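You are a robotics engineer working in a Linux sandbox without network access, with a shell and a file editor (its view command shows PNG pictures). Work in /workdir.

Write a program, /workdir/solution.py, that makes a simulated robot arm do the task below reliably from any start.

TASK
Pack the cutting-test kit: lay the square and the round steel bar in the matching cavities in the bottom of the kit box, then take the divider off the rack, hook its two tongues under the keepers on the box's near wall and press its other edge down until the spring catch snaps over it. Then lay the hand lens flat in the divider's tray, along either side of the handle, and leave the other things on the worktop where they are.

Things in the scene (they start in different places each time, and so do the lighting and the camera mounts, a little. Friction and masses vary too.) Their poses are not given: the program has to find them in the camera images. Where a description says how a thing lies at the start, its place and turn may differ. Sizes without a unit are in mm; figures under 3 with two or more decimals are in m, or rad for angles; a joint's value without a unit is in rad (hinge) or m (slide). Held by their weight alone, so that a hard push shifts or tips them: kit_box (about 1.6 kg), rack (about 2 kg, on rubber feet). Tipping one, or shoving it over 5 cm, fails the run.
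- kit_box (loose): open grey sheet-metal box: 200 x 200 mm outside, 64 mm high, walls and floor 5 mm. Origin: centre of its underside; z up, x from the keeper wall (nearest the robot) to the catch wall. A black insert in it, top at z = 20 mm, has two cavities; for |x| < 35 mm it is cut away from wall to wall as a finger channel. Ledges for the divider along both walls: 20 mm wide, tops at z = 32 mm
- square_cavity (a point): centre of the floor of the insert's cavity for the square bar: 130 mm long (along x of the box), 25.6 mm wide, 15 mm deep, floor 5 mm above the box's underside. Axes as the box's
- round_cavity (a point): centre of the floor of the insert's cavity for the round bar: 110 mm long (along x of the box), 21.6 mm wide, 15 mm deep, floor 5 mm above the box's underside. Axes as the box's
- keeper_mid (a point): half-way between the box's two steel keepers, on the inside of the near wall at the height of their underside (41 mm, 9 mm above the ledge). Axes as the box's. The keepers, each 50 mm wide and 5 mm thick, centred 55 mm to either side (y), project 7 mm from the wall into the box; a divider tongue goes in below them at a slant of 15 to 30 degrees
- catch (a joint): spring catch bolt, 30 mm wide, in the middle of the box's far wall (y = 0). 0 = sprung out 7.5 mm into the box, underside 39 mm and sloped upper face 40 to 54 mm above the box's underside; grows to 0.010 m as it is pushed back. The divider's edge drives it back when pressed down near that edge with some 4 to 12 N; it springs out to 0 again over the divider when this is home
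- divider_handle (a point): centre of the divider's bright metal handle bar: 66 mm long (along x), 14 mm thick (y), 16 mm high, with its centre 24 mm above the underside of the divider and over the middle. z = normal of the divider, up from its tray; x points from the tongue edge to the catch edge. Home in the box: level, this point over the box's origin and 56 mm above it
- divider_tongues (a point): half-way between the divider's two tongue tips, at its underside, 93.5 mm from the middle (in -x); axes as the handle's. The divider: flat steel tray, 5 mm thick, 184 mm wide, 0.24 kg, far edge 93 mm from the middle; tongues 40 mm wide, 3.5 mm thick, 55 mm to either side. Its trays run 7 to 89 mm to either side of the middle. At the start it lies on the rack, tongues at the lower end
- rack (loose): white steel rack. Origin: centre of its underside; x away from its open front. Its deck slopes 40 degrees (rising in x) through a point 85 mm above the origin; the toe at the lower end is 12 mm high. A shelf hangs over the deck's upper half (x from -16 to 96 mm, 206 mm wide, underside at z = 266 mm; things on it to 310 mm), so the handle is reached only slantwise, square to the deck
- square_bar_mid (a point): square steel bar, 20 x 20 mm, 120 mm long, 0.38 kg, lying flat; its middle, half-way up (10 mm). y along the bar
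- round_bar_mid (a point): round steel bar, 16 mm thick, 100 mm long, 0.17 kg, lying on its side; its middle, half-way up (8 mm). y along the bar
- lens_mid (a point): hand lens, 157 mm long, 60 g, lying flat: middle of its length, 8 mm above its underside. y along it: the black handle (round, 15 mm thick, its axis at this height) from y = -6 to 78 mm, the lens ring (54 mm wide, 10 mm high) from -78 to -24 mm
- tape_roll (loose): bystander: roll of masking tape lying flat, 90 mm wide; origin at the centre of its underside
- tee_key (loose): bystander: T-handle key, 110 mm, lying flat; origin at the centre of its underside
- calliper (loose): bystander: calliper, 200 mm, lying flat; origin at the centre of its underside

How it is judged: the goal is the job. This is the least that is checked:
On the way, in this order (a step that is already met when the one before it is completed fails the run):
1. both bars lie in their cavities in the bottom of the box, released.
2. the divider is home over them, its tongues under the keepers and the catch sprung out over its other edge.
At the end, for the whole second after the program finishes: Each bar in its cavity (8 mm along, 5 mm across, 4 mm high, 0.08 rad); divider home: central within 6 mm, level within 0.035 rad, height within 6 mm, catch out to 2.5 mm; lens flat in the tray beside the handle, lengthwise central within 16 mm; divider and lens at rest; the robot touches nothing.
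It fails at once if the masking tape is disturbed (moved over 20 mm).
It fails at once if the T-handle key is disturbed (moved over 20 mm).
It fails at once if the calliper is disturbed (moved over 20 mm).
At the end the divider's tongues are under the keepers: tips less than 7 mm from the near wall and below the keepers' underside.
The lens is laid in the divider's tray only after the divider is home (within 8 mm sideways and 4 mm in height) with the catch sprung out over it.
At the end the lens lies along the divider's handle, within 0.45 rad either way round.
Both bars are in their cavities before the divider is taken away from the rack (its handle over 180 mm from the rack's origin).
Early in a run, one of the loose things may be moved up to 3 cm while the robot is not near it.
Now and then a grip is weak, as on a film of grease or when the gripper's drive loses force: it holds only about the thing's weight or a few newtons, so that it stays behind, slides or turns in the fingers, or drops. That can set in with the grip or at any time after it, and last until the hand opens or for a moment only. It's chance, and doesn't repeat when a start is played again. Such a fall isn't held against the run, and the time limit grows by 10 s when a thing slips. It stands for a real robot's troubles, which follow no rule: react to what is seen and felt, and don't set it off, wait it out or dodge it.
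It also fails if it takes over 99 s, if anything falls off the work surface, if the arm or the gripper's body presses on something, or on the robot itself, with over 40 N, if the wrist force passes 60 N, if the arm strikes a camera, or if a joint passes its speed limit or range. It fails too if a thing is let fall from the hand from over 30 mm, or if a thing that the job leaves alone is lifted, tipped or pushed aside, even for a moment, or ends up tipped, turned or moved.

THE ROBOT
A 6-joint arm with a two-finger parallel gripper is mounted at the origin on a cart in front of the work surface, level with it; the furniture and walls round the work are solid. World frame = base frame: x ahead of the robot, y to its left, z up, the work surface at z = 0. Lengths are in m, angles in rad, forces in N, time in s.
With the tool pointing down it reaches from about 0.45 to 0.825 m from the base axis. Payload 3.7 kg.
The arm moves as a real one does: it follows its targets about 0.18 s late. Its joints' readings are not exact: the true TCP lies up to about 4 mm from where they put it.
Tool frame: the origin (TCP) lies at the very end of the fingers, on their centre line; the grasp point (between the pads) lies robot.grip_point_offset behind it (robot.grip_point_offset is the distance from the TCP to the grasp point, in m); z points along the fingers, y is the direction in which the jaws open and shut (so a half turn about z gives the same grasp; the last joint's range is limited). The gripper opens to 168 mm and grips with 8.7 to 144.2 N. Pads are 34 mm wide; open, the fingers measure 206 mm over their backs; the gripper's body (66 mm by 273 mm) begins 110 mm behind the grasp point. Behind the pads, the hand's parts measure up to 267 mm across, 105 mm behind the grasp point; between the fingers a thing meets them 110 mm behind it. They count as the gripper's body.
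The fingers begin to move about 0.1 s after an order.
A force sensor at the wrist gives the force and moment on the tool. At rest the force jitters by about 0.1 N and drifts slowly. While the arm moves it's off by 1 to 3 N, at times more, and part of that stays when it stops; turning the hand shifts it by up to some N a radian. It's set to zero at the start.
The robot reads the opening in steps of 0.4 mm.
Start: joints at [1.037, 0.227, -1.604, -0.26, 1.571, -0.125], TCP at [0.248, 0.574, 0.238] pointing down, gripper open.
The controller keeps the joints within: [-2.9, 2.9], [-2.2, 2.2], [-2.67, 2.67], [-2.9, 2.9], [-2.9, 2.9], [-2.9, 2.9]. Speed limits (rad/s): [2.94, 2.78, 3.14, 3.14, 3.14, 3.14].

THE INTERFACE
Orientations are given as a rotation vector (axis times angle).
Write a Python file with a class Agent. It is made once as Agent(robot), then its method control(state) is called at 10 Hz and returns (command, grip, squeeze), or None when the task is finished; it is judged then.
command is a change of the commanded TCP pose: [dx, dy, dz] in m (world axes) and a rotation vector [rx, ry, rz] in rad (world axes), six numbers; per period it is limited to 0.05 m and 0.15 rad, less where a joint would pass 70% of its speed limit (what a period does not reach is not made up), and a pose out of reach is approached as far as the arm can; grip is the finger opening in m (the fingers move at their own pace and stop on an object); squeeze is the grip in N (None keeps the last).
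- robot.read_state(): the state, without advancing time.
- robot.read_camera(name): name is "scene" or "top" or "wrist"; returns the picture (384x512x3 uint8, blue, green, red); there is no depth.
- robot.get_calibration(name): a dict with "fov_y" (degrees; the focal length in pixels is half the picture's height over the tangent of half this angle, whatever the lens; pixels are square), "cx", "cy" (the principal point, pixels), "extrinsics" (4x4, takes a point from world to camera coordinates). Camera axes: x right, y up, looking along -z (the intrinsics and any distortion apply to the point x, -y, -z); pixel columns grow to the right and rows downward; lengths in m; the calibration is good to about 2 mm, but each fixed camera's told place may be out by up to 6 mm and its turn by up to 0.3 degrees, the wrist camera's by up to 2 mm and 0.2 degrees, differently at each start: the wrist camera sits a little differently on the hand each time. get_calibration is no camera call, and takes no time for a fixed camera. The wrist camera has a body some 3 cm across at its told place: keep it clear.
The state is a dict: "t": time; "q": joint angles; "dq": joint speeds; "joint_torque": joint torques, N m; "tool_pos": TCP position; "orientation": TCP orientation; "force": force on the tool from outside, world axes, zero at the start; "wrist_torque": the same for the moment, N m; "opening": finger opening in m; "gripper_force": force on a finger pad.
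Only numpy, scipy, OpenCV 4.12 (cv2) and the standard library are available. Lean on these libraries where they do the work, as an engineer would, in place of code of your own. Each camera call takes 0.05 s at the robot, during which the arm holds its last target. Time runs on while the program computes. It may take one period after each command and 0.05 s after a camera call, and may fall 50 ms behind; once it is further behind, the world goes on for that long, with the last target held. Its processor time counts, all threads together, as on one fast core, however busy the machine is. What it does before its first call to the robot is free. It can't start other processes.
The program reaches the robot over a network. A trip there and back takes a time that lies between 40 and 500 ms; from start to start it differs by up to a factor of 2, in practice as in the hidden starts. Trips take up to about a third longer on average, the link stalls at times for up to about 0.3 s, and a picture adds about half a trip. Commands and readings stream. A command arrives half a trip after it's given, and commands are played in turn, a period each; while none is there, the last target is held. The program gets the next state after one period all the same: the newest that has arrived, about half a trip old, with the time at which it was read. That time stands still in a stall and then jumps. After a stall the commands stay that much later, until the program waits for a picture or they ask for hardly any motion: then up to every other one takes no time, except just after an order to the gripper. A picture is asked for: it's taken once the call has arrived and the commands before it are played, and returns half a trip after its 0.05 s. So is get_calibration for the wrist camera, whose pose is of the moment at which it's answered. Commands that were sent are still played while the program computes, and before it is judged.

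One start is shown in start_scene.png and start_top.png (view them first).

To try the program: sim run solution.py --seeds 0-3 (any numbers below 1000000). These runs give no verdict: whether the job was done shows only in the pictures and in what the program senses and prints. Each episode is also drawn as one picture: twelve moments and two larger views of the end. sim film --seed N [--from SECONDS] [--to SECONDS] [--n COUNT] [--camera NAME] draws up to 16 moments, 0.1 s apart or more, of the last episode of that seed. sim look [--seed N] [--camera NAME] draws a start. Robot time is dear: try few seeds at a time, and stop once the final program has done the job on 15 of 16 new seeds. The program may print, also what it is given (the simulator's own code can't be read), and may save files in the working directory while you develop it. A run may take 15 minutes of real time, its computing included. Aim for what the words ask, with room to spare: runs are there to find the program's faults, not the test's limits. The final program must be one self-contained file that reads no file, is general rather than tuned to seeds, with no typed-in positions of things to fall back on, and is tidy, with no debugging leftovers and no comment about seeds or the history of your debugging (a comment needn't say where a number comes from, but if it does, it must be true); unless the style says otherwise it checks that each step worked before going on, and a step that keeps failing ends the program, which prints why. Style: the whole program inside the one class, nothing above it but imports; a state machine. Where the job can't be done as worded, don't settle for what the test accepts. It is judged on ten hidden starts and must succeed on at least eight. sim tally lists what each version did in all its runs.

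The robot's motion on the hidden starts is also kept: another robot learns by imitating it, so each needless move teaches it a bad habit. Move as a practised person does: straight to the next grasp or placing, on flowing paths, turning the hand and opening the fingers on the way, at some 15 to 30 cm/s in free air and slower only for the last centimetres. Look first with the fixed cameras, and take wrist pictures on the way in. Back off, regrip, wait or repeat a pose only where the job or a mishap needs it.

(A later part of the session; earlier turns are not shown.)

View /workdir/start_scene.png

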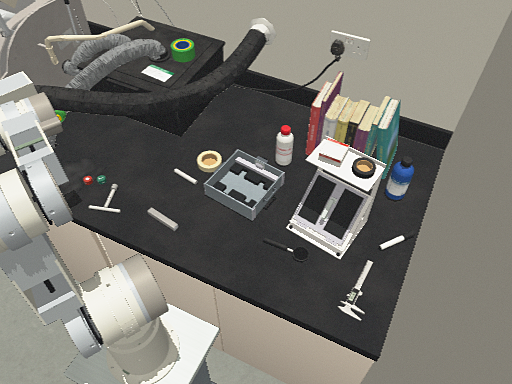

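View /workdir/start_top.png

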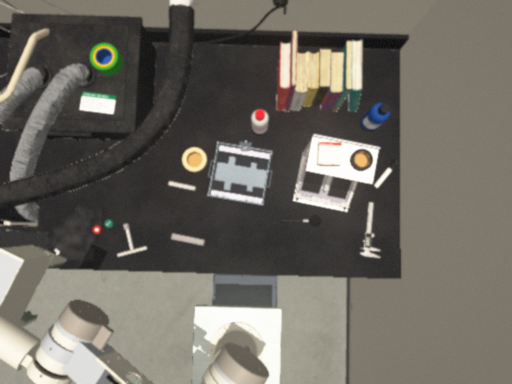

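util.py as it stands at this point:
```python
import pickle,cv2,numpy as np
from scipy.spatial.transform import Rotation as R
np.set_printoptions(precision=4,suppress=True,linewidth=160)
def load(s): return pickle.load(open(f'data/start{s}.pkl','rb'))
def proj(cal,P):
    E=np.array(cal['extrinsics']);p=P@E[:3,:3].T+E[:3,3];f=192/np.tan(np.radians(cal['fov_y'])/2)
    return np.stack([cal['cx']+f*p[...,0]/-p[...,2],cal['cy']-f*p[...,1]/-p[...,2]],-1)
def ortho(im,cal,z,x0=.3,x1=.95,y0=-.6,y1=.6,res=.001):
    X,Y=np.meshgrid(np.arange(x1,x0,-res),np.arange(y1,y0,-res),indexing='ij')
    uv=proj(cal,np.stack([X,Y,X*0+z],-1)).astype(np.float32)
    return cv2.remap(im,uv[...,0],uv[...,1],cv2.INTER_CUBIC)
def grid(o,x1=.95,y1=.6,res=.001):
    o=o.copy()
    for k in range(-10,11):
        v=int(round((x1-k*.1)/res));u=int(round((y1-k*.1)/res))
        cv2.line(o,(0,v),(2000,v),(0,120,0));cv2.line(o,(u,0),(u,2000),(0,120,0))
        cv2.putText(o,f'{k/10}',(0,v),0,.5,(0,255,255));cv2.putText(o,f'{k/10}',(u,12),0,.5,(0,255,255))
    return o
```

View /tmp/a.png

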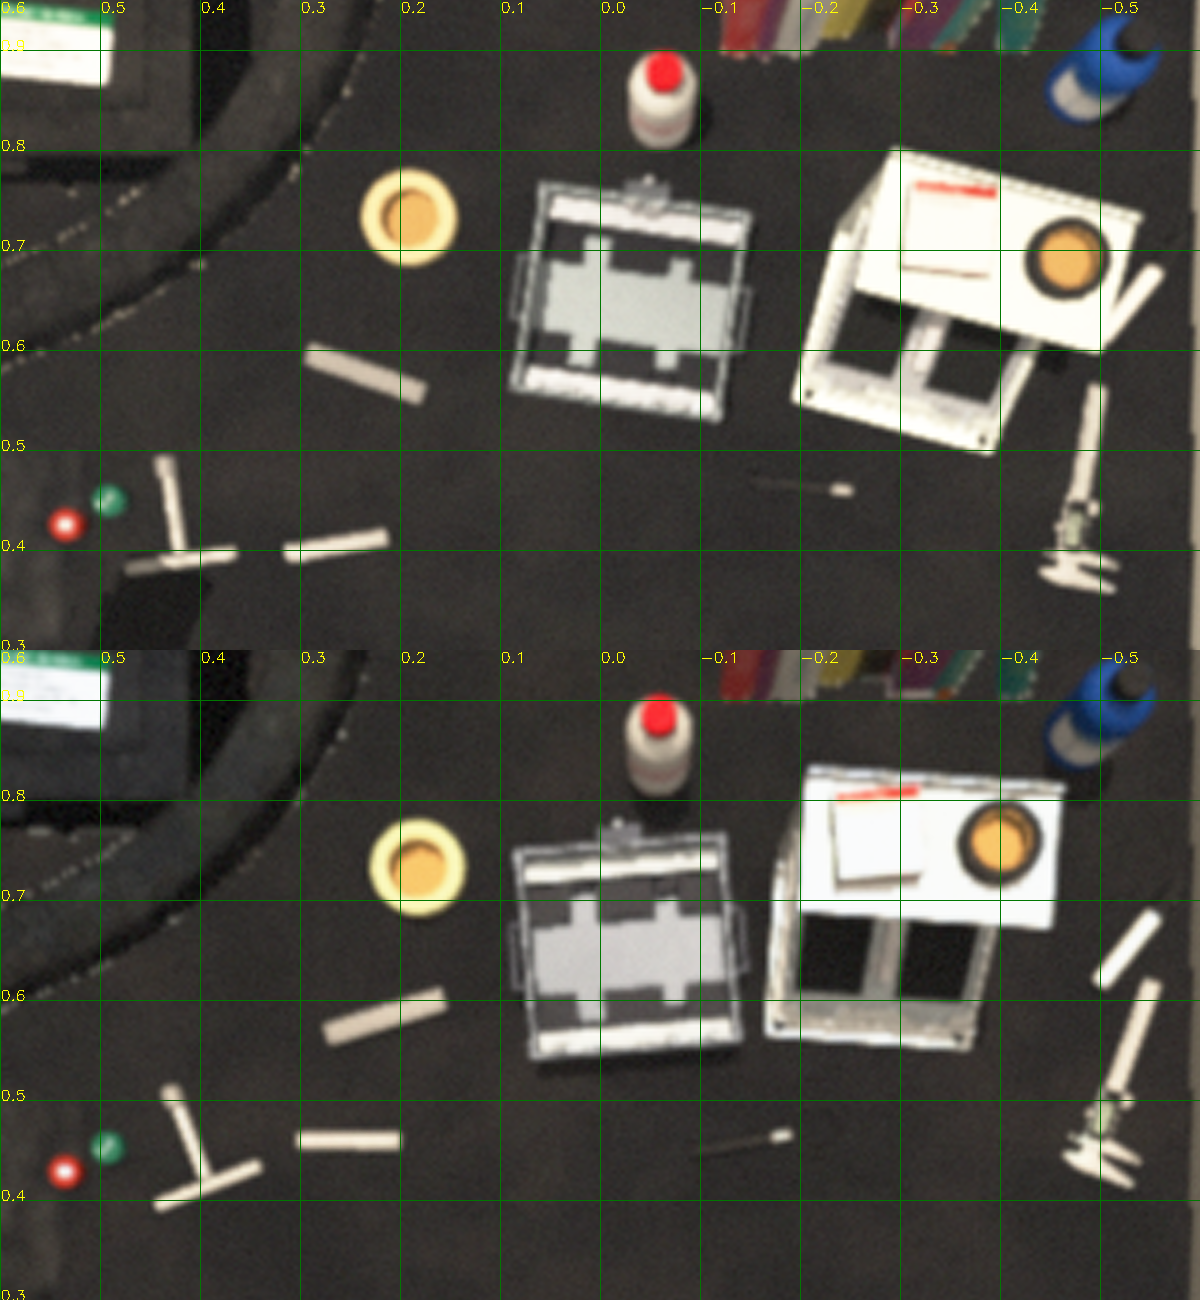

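```bash
cd /workdir; cat > probe1.py <<'E'
import numpy as np, pickle
from scipy.spatial.transform import Rotation as R
def down(yaw,tilt=0): return R.from_euler('z',yaw,degrees=True)*R.from_euler('y',-tilt,degrees=True)*R.from_euler('x',180,degrees=True)
class Agent:
    def __init__(s, robot):
        s.r=robot; s.g=None; s.log=[]; s.pics=[]; s.grip=.168
    def move(s,p,rot,T=None,shots=()):
        p=np.array(p);p0,r0=s.p.copy(),s.R
        rv=(rot*r0.inv()).as_rotvec()
        T=T or max(np.linalg.norm(p-p0)/.18,np.linalg.norm(rv)/.7,.5);n=int(T*10)
        for i in range(1,n+1):
            u=i/n;u=u*u*(3-2*u)
            pn=p0+u*(p-p0);rn=R.from_rotvec(rv*u)*r0
            c=np.r_[pn-s.p,(rn*s.R.inv()).as_rotvec()];s.p,s.R=pn,rn
            yield c
            if i in shots: s.pic('moving')
    def wait(s,n):
        for i in range(n): yield np.zeros(6)
    def pic(s,name,cams=('wrist',)):
        for c in cams:
            a=s.r.read_state();im=s.r.read_camera(c);b=s.r.read_state();cal=s.r.get_calibration(c);e=s.r.read_state()
            s.pics.append(dict(name=name,cam=c,im=im,cal=cal,a=a,b=b,e=e));print(name,c,a['t'],b['t'],e['t'],np.round(b['q'],2),np.round(b['tool_pos']-s.p,4),np.round(b['force'],1))
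    def at(s,name,p,rot,cams=('wrist',),**k):
        yield from s.move(p,rot,**k); yield from s.wait(6); s.pic(name,cams)
    def run(s):
        s.grip=.06
        yield from s.at('round',[.265,.405,.10],down(98))
        yield from s.at('round2',[.265,.405,.05],down(98),('wrist','scene'))
        s.grip=.04
        yield from s.at('square',[.235,.575,.08],down(70))
        s.grip=.0
        yield from s.at('box',[.645,-.03,.16],down(-8),shots=(18,21))
        s.grip=.02
        yield from s.at('box2',[.645,-.03,.085],down(-8),('wrist','scene','top'))
        s.grip=.06
        yield from s.at('box3',[.645,.01,.085],down(-8))
        yield from s.move([.55,-.03,.2],down(-8,20))
        d=down(-14,40);h=np.array([.605,-.311,.103]);z=d.apply([0,0,1])
        yield from s.at('rack',h-z*.15,d,('wrist','scene'))
        yield from s.at('rack2',h-z*.07,d,('wrist','scene'))
        yield from s.move(h-z*.15,d)
        yield from s.at('lens',[.46,-.2,.12],down(-90))
        yield from s.at('lens2',[.46,-.2,.06],down(-90),('wrist','scene','top'))
        pickle.dump((s.pics,s.log),open('data/tour0.pkl','wb'))
    def control(s, st):
        if s.g is None:
            s.p=st['tool_pos'].copy();s.R=R.from_rotvec(st['orientation']);s.g=s.run()
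        c=next(s.g,None)
        s.log.append((st,s.p.copy(),s.R.as_rotvec(),s.grip))
        return None if c is None else (c,s.grip,20)
E
time sim run probe1.py --seeds 0; python3 - <<'E'
from util import *
P,L=pickle.load(open('data/tour0.pkl','rb'))
ims=[p['im'] for p in P if p['cam']=='wrist']
print(len(ims))
cv2.imwrite('/tmp/a.png',np.vstack([np.hstack(ims[i*3:i*3+3]) for i in range(4)]))
ims=[p['im'] for p in P if p['cam']!='wrist']+[ims[0]*0]*2
cv2.imwrite('/tmp/b.png',np.vstack([np.hstack(ims[i*3:i*3+3]) for i in range(3)]))
E
```

View /tmp/a.png

View /tmp/b.png

```text
seed 0: ran (24.9 s)
  peaks (forces smoothed over 0.04 s; joint_speed as a share of its limit): {'wrist_N': 3.59, 'joint_speed': 0.35}
  printed:
    round wrist 1.7667 1.95 2.0167 [ 0.83  0.05 -2.3  -0.78  1.57 -0.88] [0.0001 0.0004 0.0006] [-0.8  0.3 -0.3]
    round2 wrist 3.1 3.2917 3.3583 [ 0.83  0.21 -2.35 -1.    1.57 -0.88] [0.0004 0.0004 0.0012] [-1.3  0.1 -0.1]
    round2 scene 3.3583 3.5 3.5 [ 0.83  0.21 -2.35 -1.    1.57 -0.88] [0.0002 0.0002 0.0007] [-1.6  0.3 -0.1]
    square wrist 5.0083 5.2 5.2583 [ 1.06  0.44 -1.86 -0.73  1.57 -0.16] [0.0003 0.0002 0.0009] [-0.7 -0.2 -0.4]
    moving wrist 7.0583 7.2167 7.2833 [ 0.55  0.12 -2.17 -0.73  1.57 -0.13] [-0.0113  0.0193 -0.0009] [ 1.7 -1.2 -0.2]
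    moving wrist 7.5917 7.7667 7.8333 [ 0.4   0.1  -2.17 -0.7   1.57 -0.14] [-0.0143  0.0208 -0.0032] [ 1.8 -1.5  0.2]
    box wrist 10.325 10.55 10.6167 [-0.17  0.37 -1.67 -0.47  1.57 -0.03] [0.0001 0.0003 0.0005] [ 1.9 -1.7 -0.1]
    box2 wrist 11.725 11.9083 11.975 [-0.17  0.49 -1.76 -0.69  1.57 -0.03] [0.0005 0.0001 0.0014] [ 2. -2.  0.]
    box2 scene 11.975 12.1167 12.1167 [-0.17  0.49 -1.76 -0.69  1.57 -0.03] [0.0003 0.0002 0.001 ] [ 2.2 -1.9 -0.1]
    box2 top 12.1167 12.275 12.275 [-0.17  0.49 -1.76 -0.69  1.57 -0.03] [0.0002 0.0002 0.0007] [ 1.8 -1.9 -0.3]
    box3 wrist 13.375 13.5417 13.6333 [-0.11  0.49 -1.77 -0.69  1.57  0.03] [ 0.     -0.0002  0.0005] [ 1.6 -2.2  0. ]
    rack wrist 16.4 16.6 16.675 [-0.84  0.26 -2.53 -1.82  1.94 -0.48] [0.0003 0.0005 0.0007] [ 1.4 -2.1  1.4]
    rack scene 16.675 16.8583 16.8583 [-0.85  0.26 -2.53 -1.82  1.94 -0.48] [0.0001 0.0002 0.0006] [ 1.5 -1.9  1.2]
    rack2 wrist 17.9583 18.1417 18.2167 [-0.78  0.61 -2.35 -2.02  1.9  -0.43] [ 0.0002 -0.0001  0.0018] [ 1.3 -2.1  1.6]
    rack2 scene 18.2167 18.375 18.375 [-0.78  0.62 -2.35 -2.02  1.9  -0.43] [0.0001 0.0001 0.0007] [ 1.3 -2.4  1.4]
    lens wrist 21.5833 21.8 21.8667 [-0.57  0.05 -2.22 -0.7   1.57  1.01] [0.     0.0002 0.0004] [ 0.2 -4.1 -0.1]
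    lens2 wrist 22.975 23.1833 23.25 [-0.57  0.22 -2.29 -0.94  1.57  1.01] [ 0.0005 -0.0001  0.0014] [-0.3 -4.8  0.2]
    lens2 scene 23.25 23.4 23.4 [-0.57  0.22 -2.29 -0.94  1.57  1.01] [0.0003 0.0001 0.0008] [-0.1 -4.6  0.1]
    lens2 top 23.4 23.55 23.55 [-0.57  0.22 -2.29 -0.94  1.57  1.01] [0.0002 0.0001 0.0006] [ 0.  -4.5  0.2]
seed 0 drawn, picture: /workdir/pics/film_21_0.png
1 run
12

real	0m25.670s
user	0m0.025s
sys	0m0.008s
```

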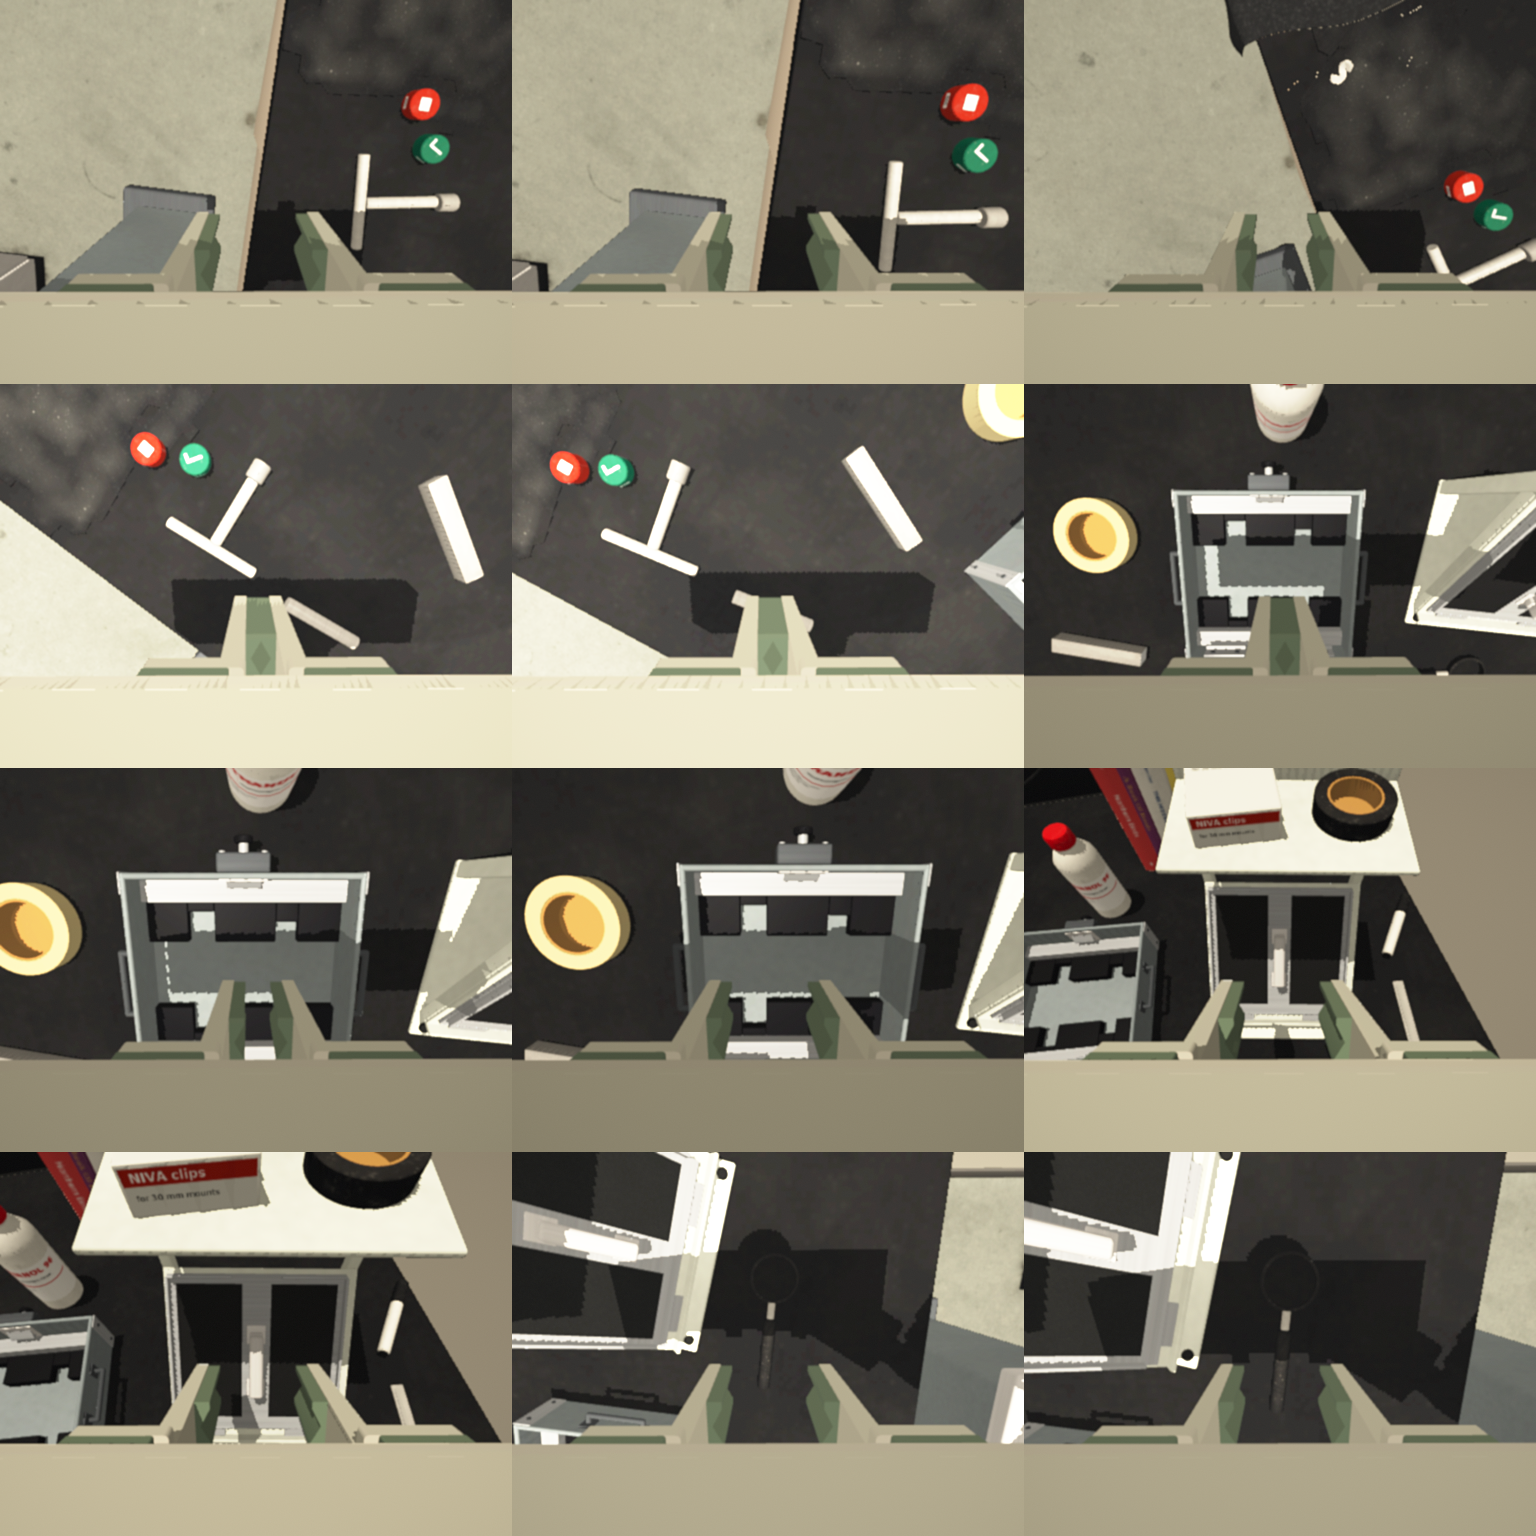

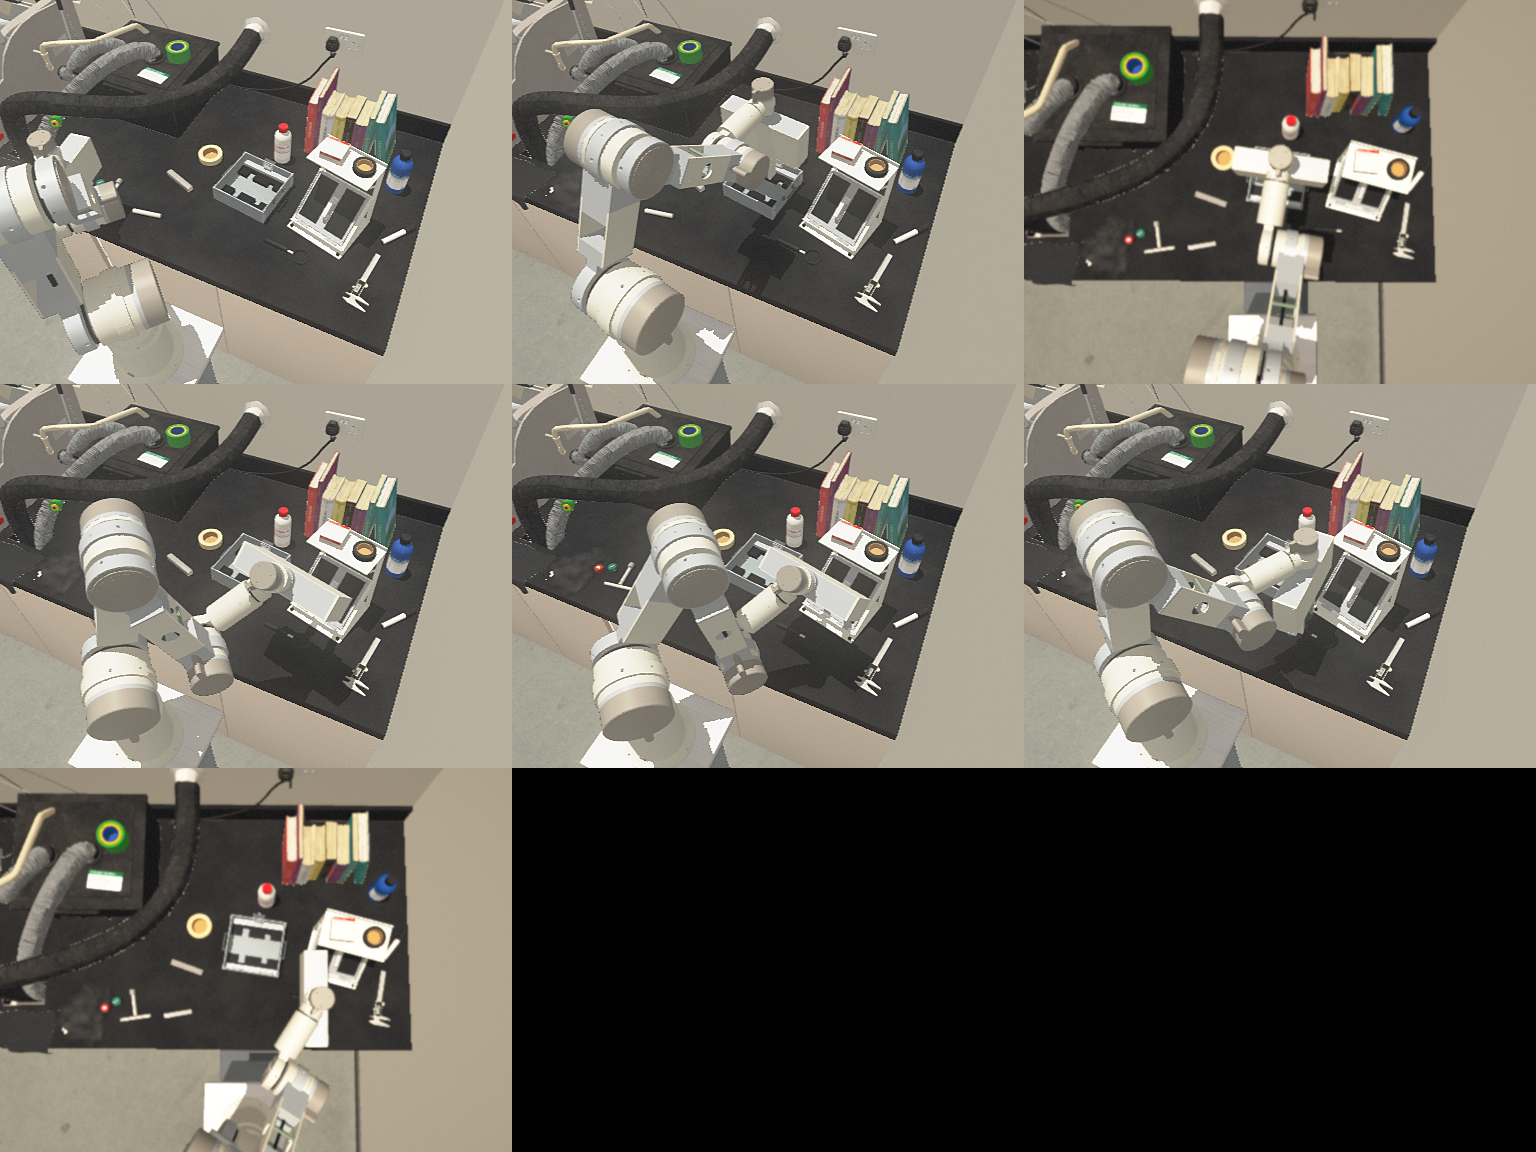

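```bash
cd /workdir; cat > kin.py <<'E'
from util import *
from scipy.optimize import least_squares
P,L=pickle.load(open('data/tour0.pkl','rb'))
S=[l[0] for l in L]
Q=np.array([s['q'] for s in S]);X=np.array([s['tool_pos'] for s in S]);O=R.from_rotvec([s['orientation'] for s in S])
import itertools
for sg in itertools.product([1,-1],repeat=5):
    for ax5 in 'xz':
      for ax6 in 'xyz':
        def rots(Q):
            r1=R.from_euler('z',Q[:,0]);r2=r1*R.from_euler('y',sg[0]*Q[:,1]);r3=r2*R.from_euler('y',sg[1]*Q[:,2]);r4=r3*R.from_euler('y',sg[2]*Q[:,3]);r5=r4*R.from_euler(ax5,sg[3]*Q[:,4]);r6=r5*R.from_euler(ax6,sg[4]*Q[:,5]);return r1,r2,r3,r4,r5,r6
        rs=rots(Q);d=rs[5].inv()*O;e=(d*d[0].inv()).magnitude().max()
        if e<.02:
            print(sg,ax5,ax6,e,d[0].as_matrix())
            M=[r.as_matrix() for r in rs]
            A=np.stack([np.tile([0,0,1.],(len(Q),1)),M[0][:,:,0],M[0][:,:,1],M[1][:,:,0],M[1][:,:,2],M[2][:,:,0],M[2][:,:,2],M[3][:,:,0],M[3][:,:,2],O.as_matrix()[:,:,2]],-1).reshape(-1,10)
            c=np.linalg.lstsq(A,X.ravel(),rcond=None)[0];print(c,np.abs(A@c-X.ravel()).max())
for l in L[48:72]: print(l[0]['t'],l[0]['tool_pos'],l[1],l[0]['opening'],l[3],l[0]['force'])
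ims=[p['im'] for p in P if p['cam']=='wrist']
z=lambda im,a,b,c,d,k:cv2.resize(im[a:b,c:d],None,fx=k,fy=k,interpolation=cv2.INTER_CUBIC)
cv2.imwrite('/tmp/a.png',np.vstack([z(ims[5],60,300,110,410,4),z(ims[7],50,290,140,440,4)]))
cv2.imwrite('/tmp/b.png',np.vstack([z(ims[8],80,300,160,400,5),z(ims[9],90,300,140,380,5)]))
E
python3 kin.py
```

View /tmp/a.png

View /tmp/b.png

View /workdir/pics/film_21_0.png

```text
(1, -1, 1, 1, -1) z y 1.5171919685826261e-15 [[ 0. -1.  0.]
 [ 0.  0. -1.]
 [ 1.  0.  0.]]
[ 0.3096 -0.      0.078  -0.      0.3346  0.      0.3257 -0.      0.2302  0.3134] 6.661338147750939e-16
5.65 [0.2365 0.572  0.0801] [0.2526 0.549  0.0834] 0.01309 0.0 [-1.3503  0.6456 -0.1252]
5.7583 [0.24   0.5669 0.081 ] [0.2599 0.5382 0.0849] 0.001496 0.0 [-0.6495  0.2401 -0.1685]
5.8583 [0.2449 0.5605 0.0823] [0.2683 0.5259 0.0865] 0.000374 0.0 [-0.2958  0.1057 -0.0736]
5.9583 [0.2508 0.5522 0.0836] [0.2776 0.5121 0.0883] 0.000374 0.0 [0.2102 0.6126 0.4573]
6.0583 [0.2577 0.5421 0.085 ] [0.2879 0.4969 0.0903] 0.000374 0.0 [ 0.2563  0.8391 -0.3102]
6.1583 [0.2657 0.5304 0.0866] [0.2991 0.4805 0.0925] 0.000374 0.0 [-1.2855  0.6403  0.2138]
6.2583 [0.2747 0.5173 0.0884] [0.311  0.4629 0.0948] 0.000374 0.0 [-1.638  -0.4705  0.1559]
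6.35 [0.2838 0.5039 0.0902] [0.3236 0.4443 0.0973] 0.000374 0.0 [-0.8407 -0.0519  0.761 ]
6.4583 [0.2955 0.4868 0.0925] [0.3368 0.4248 0.0999] 0.000374 0.0 [-0.3329  0.0981 -0.8148]
6.5583 [0.3071 0.4698 0.0948] [0.3505 0.4045 0.1025] 0.000374 0.0 [-2.2295 -1.5993 -0.6052]
6.6583 [0.3196 0.452  0.0974] [0.3647 0.3836 0.1053] 0.000374 0.0 [ 2.1201  0.4472 -0.2992]
6.7583 [0.3328 0.4331 0.1002] [0.3793 0.362  0.1082] 0.000374 0.0 [-0.1183 -0.2628  0.2354]
6.85 [0.3451 0.4149 0.1026] [0.3942 0.3401 0.1111] 0.000374 0.0 [ 1.8601 -0.1196  1.353 ]
6.9583 [0.3603 0.3926 0.1056] [0.4094 0.3177 0.114 ] 0.000374 0.0 [-0.2274 -0.4105  0.4211]
7.0583 [0.3748 0.3713 0.1085] [0.4246 0.2952 0.117 ] 0.000374 0.0 [ 0.0356 -0.1849  0.7256]
7.4 [0.4098 0.319  0.1154] [0.44   0.2725 0.12  ] 0.000374 0.0 [ 1.7631 -1.4147  0.6595]
7.4833 [0.4097 0.3178 0.1147] [0.4554 0.2498 0.123 ] 0.000374 0.0 [-0.5648  2.4953 -0.489 ]
7.5917 [0.4166 0.3064 0.1151] [0.4706 0.2273 0.126 ] 0.000374 0.0 [-0.4355  1.9623 -0.8193]
7.925 [0.4531 0.2526 0.1223] [0.4858 0.2049 0.1289] 0.000374 0.0 [ 2.0847 -1.4588  0.337 ]
8.025 [0.4554 0.2491 0.1229] [0.5007 0.183  0.1318] 0.000374 0.0 [-0.9937  2.4602 -1.6611]
8.1333 [0.4658 0.2356 0.1259] [0.5153 0.1614 0.1347] 0.000374 0.0 [-0.41    0.3816 -0.2717]
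8.2333 [0.4798 0.216  0.129 ] [0.5295 0.1405 0.1375] 0.000374 0.0 [ 0.8474 -0.2702  1.036 ]
8.3333 [0.4945 0.1944 0.1319] [0.5432 0.1202 0.1401] 0.000374 0.0 [ 1.6534 -2.9799  0.918 ]
8.425 [0.5076 0.175  0.1343] [0.5564 0.1007 0.1427] 0.000374 0.0 [ 1.3926 -1.7853  0.8122]
```

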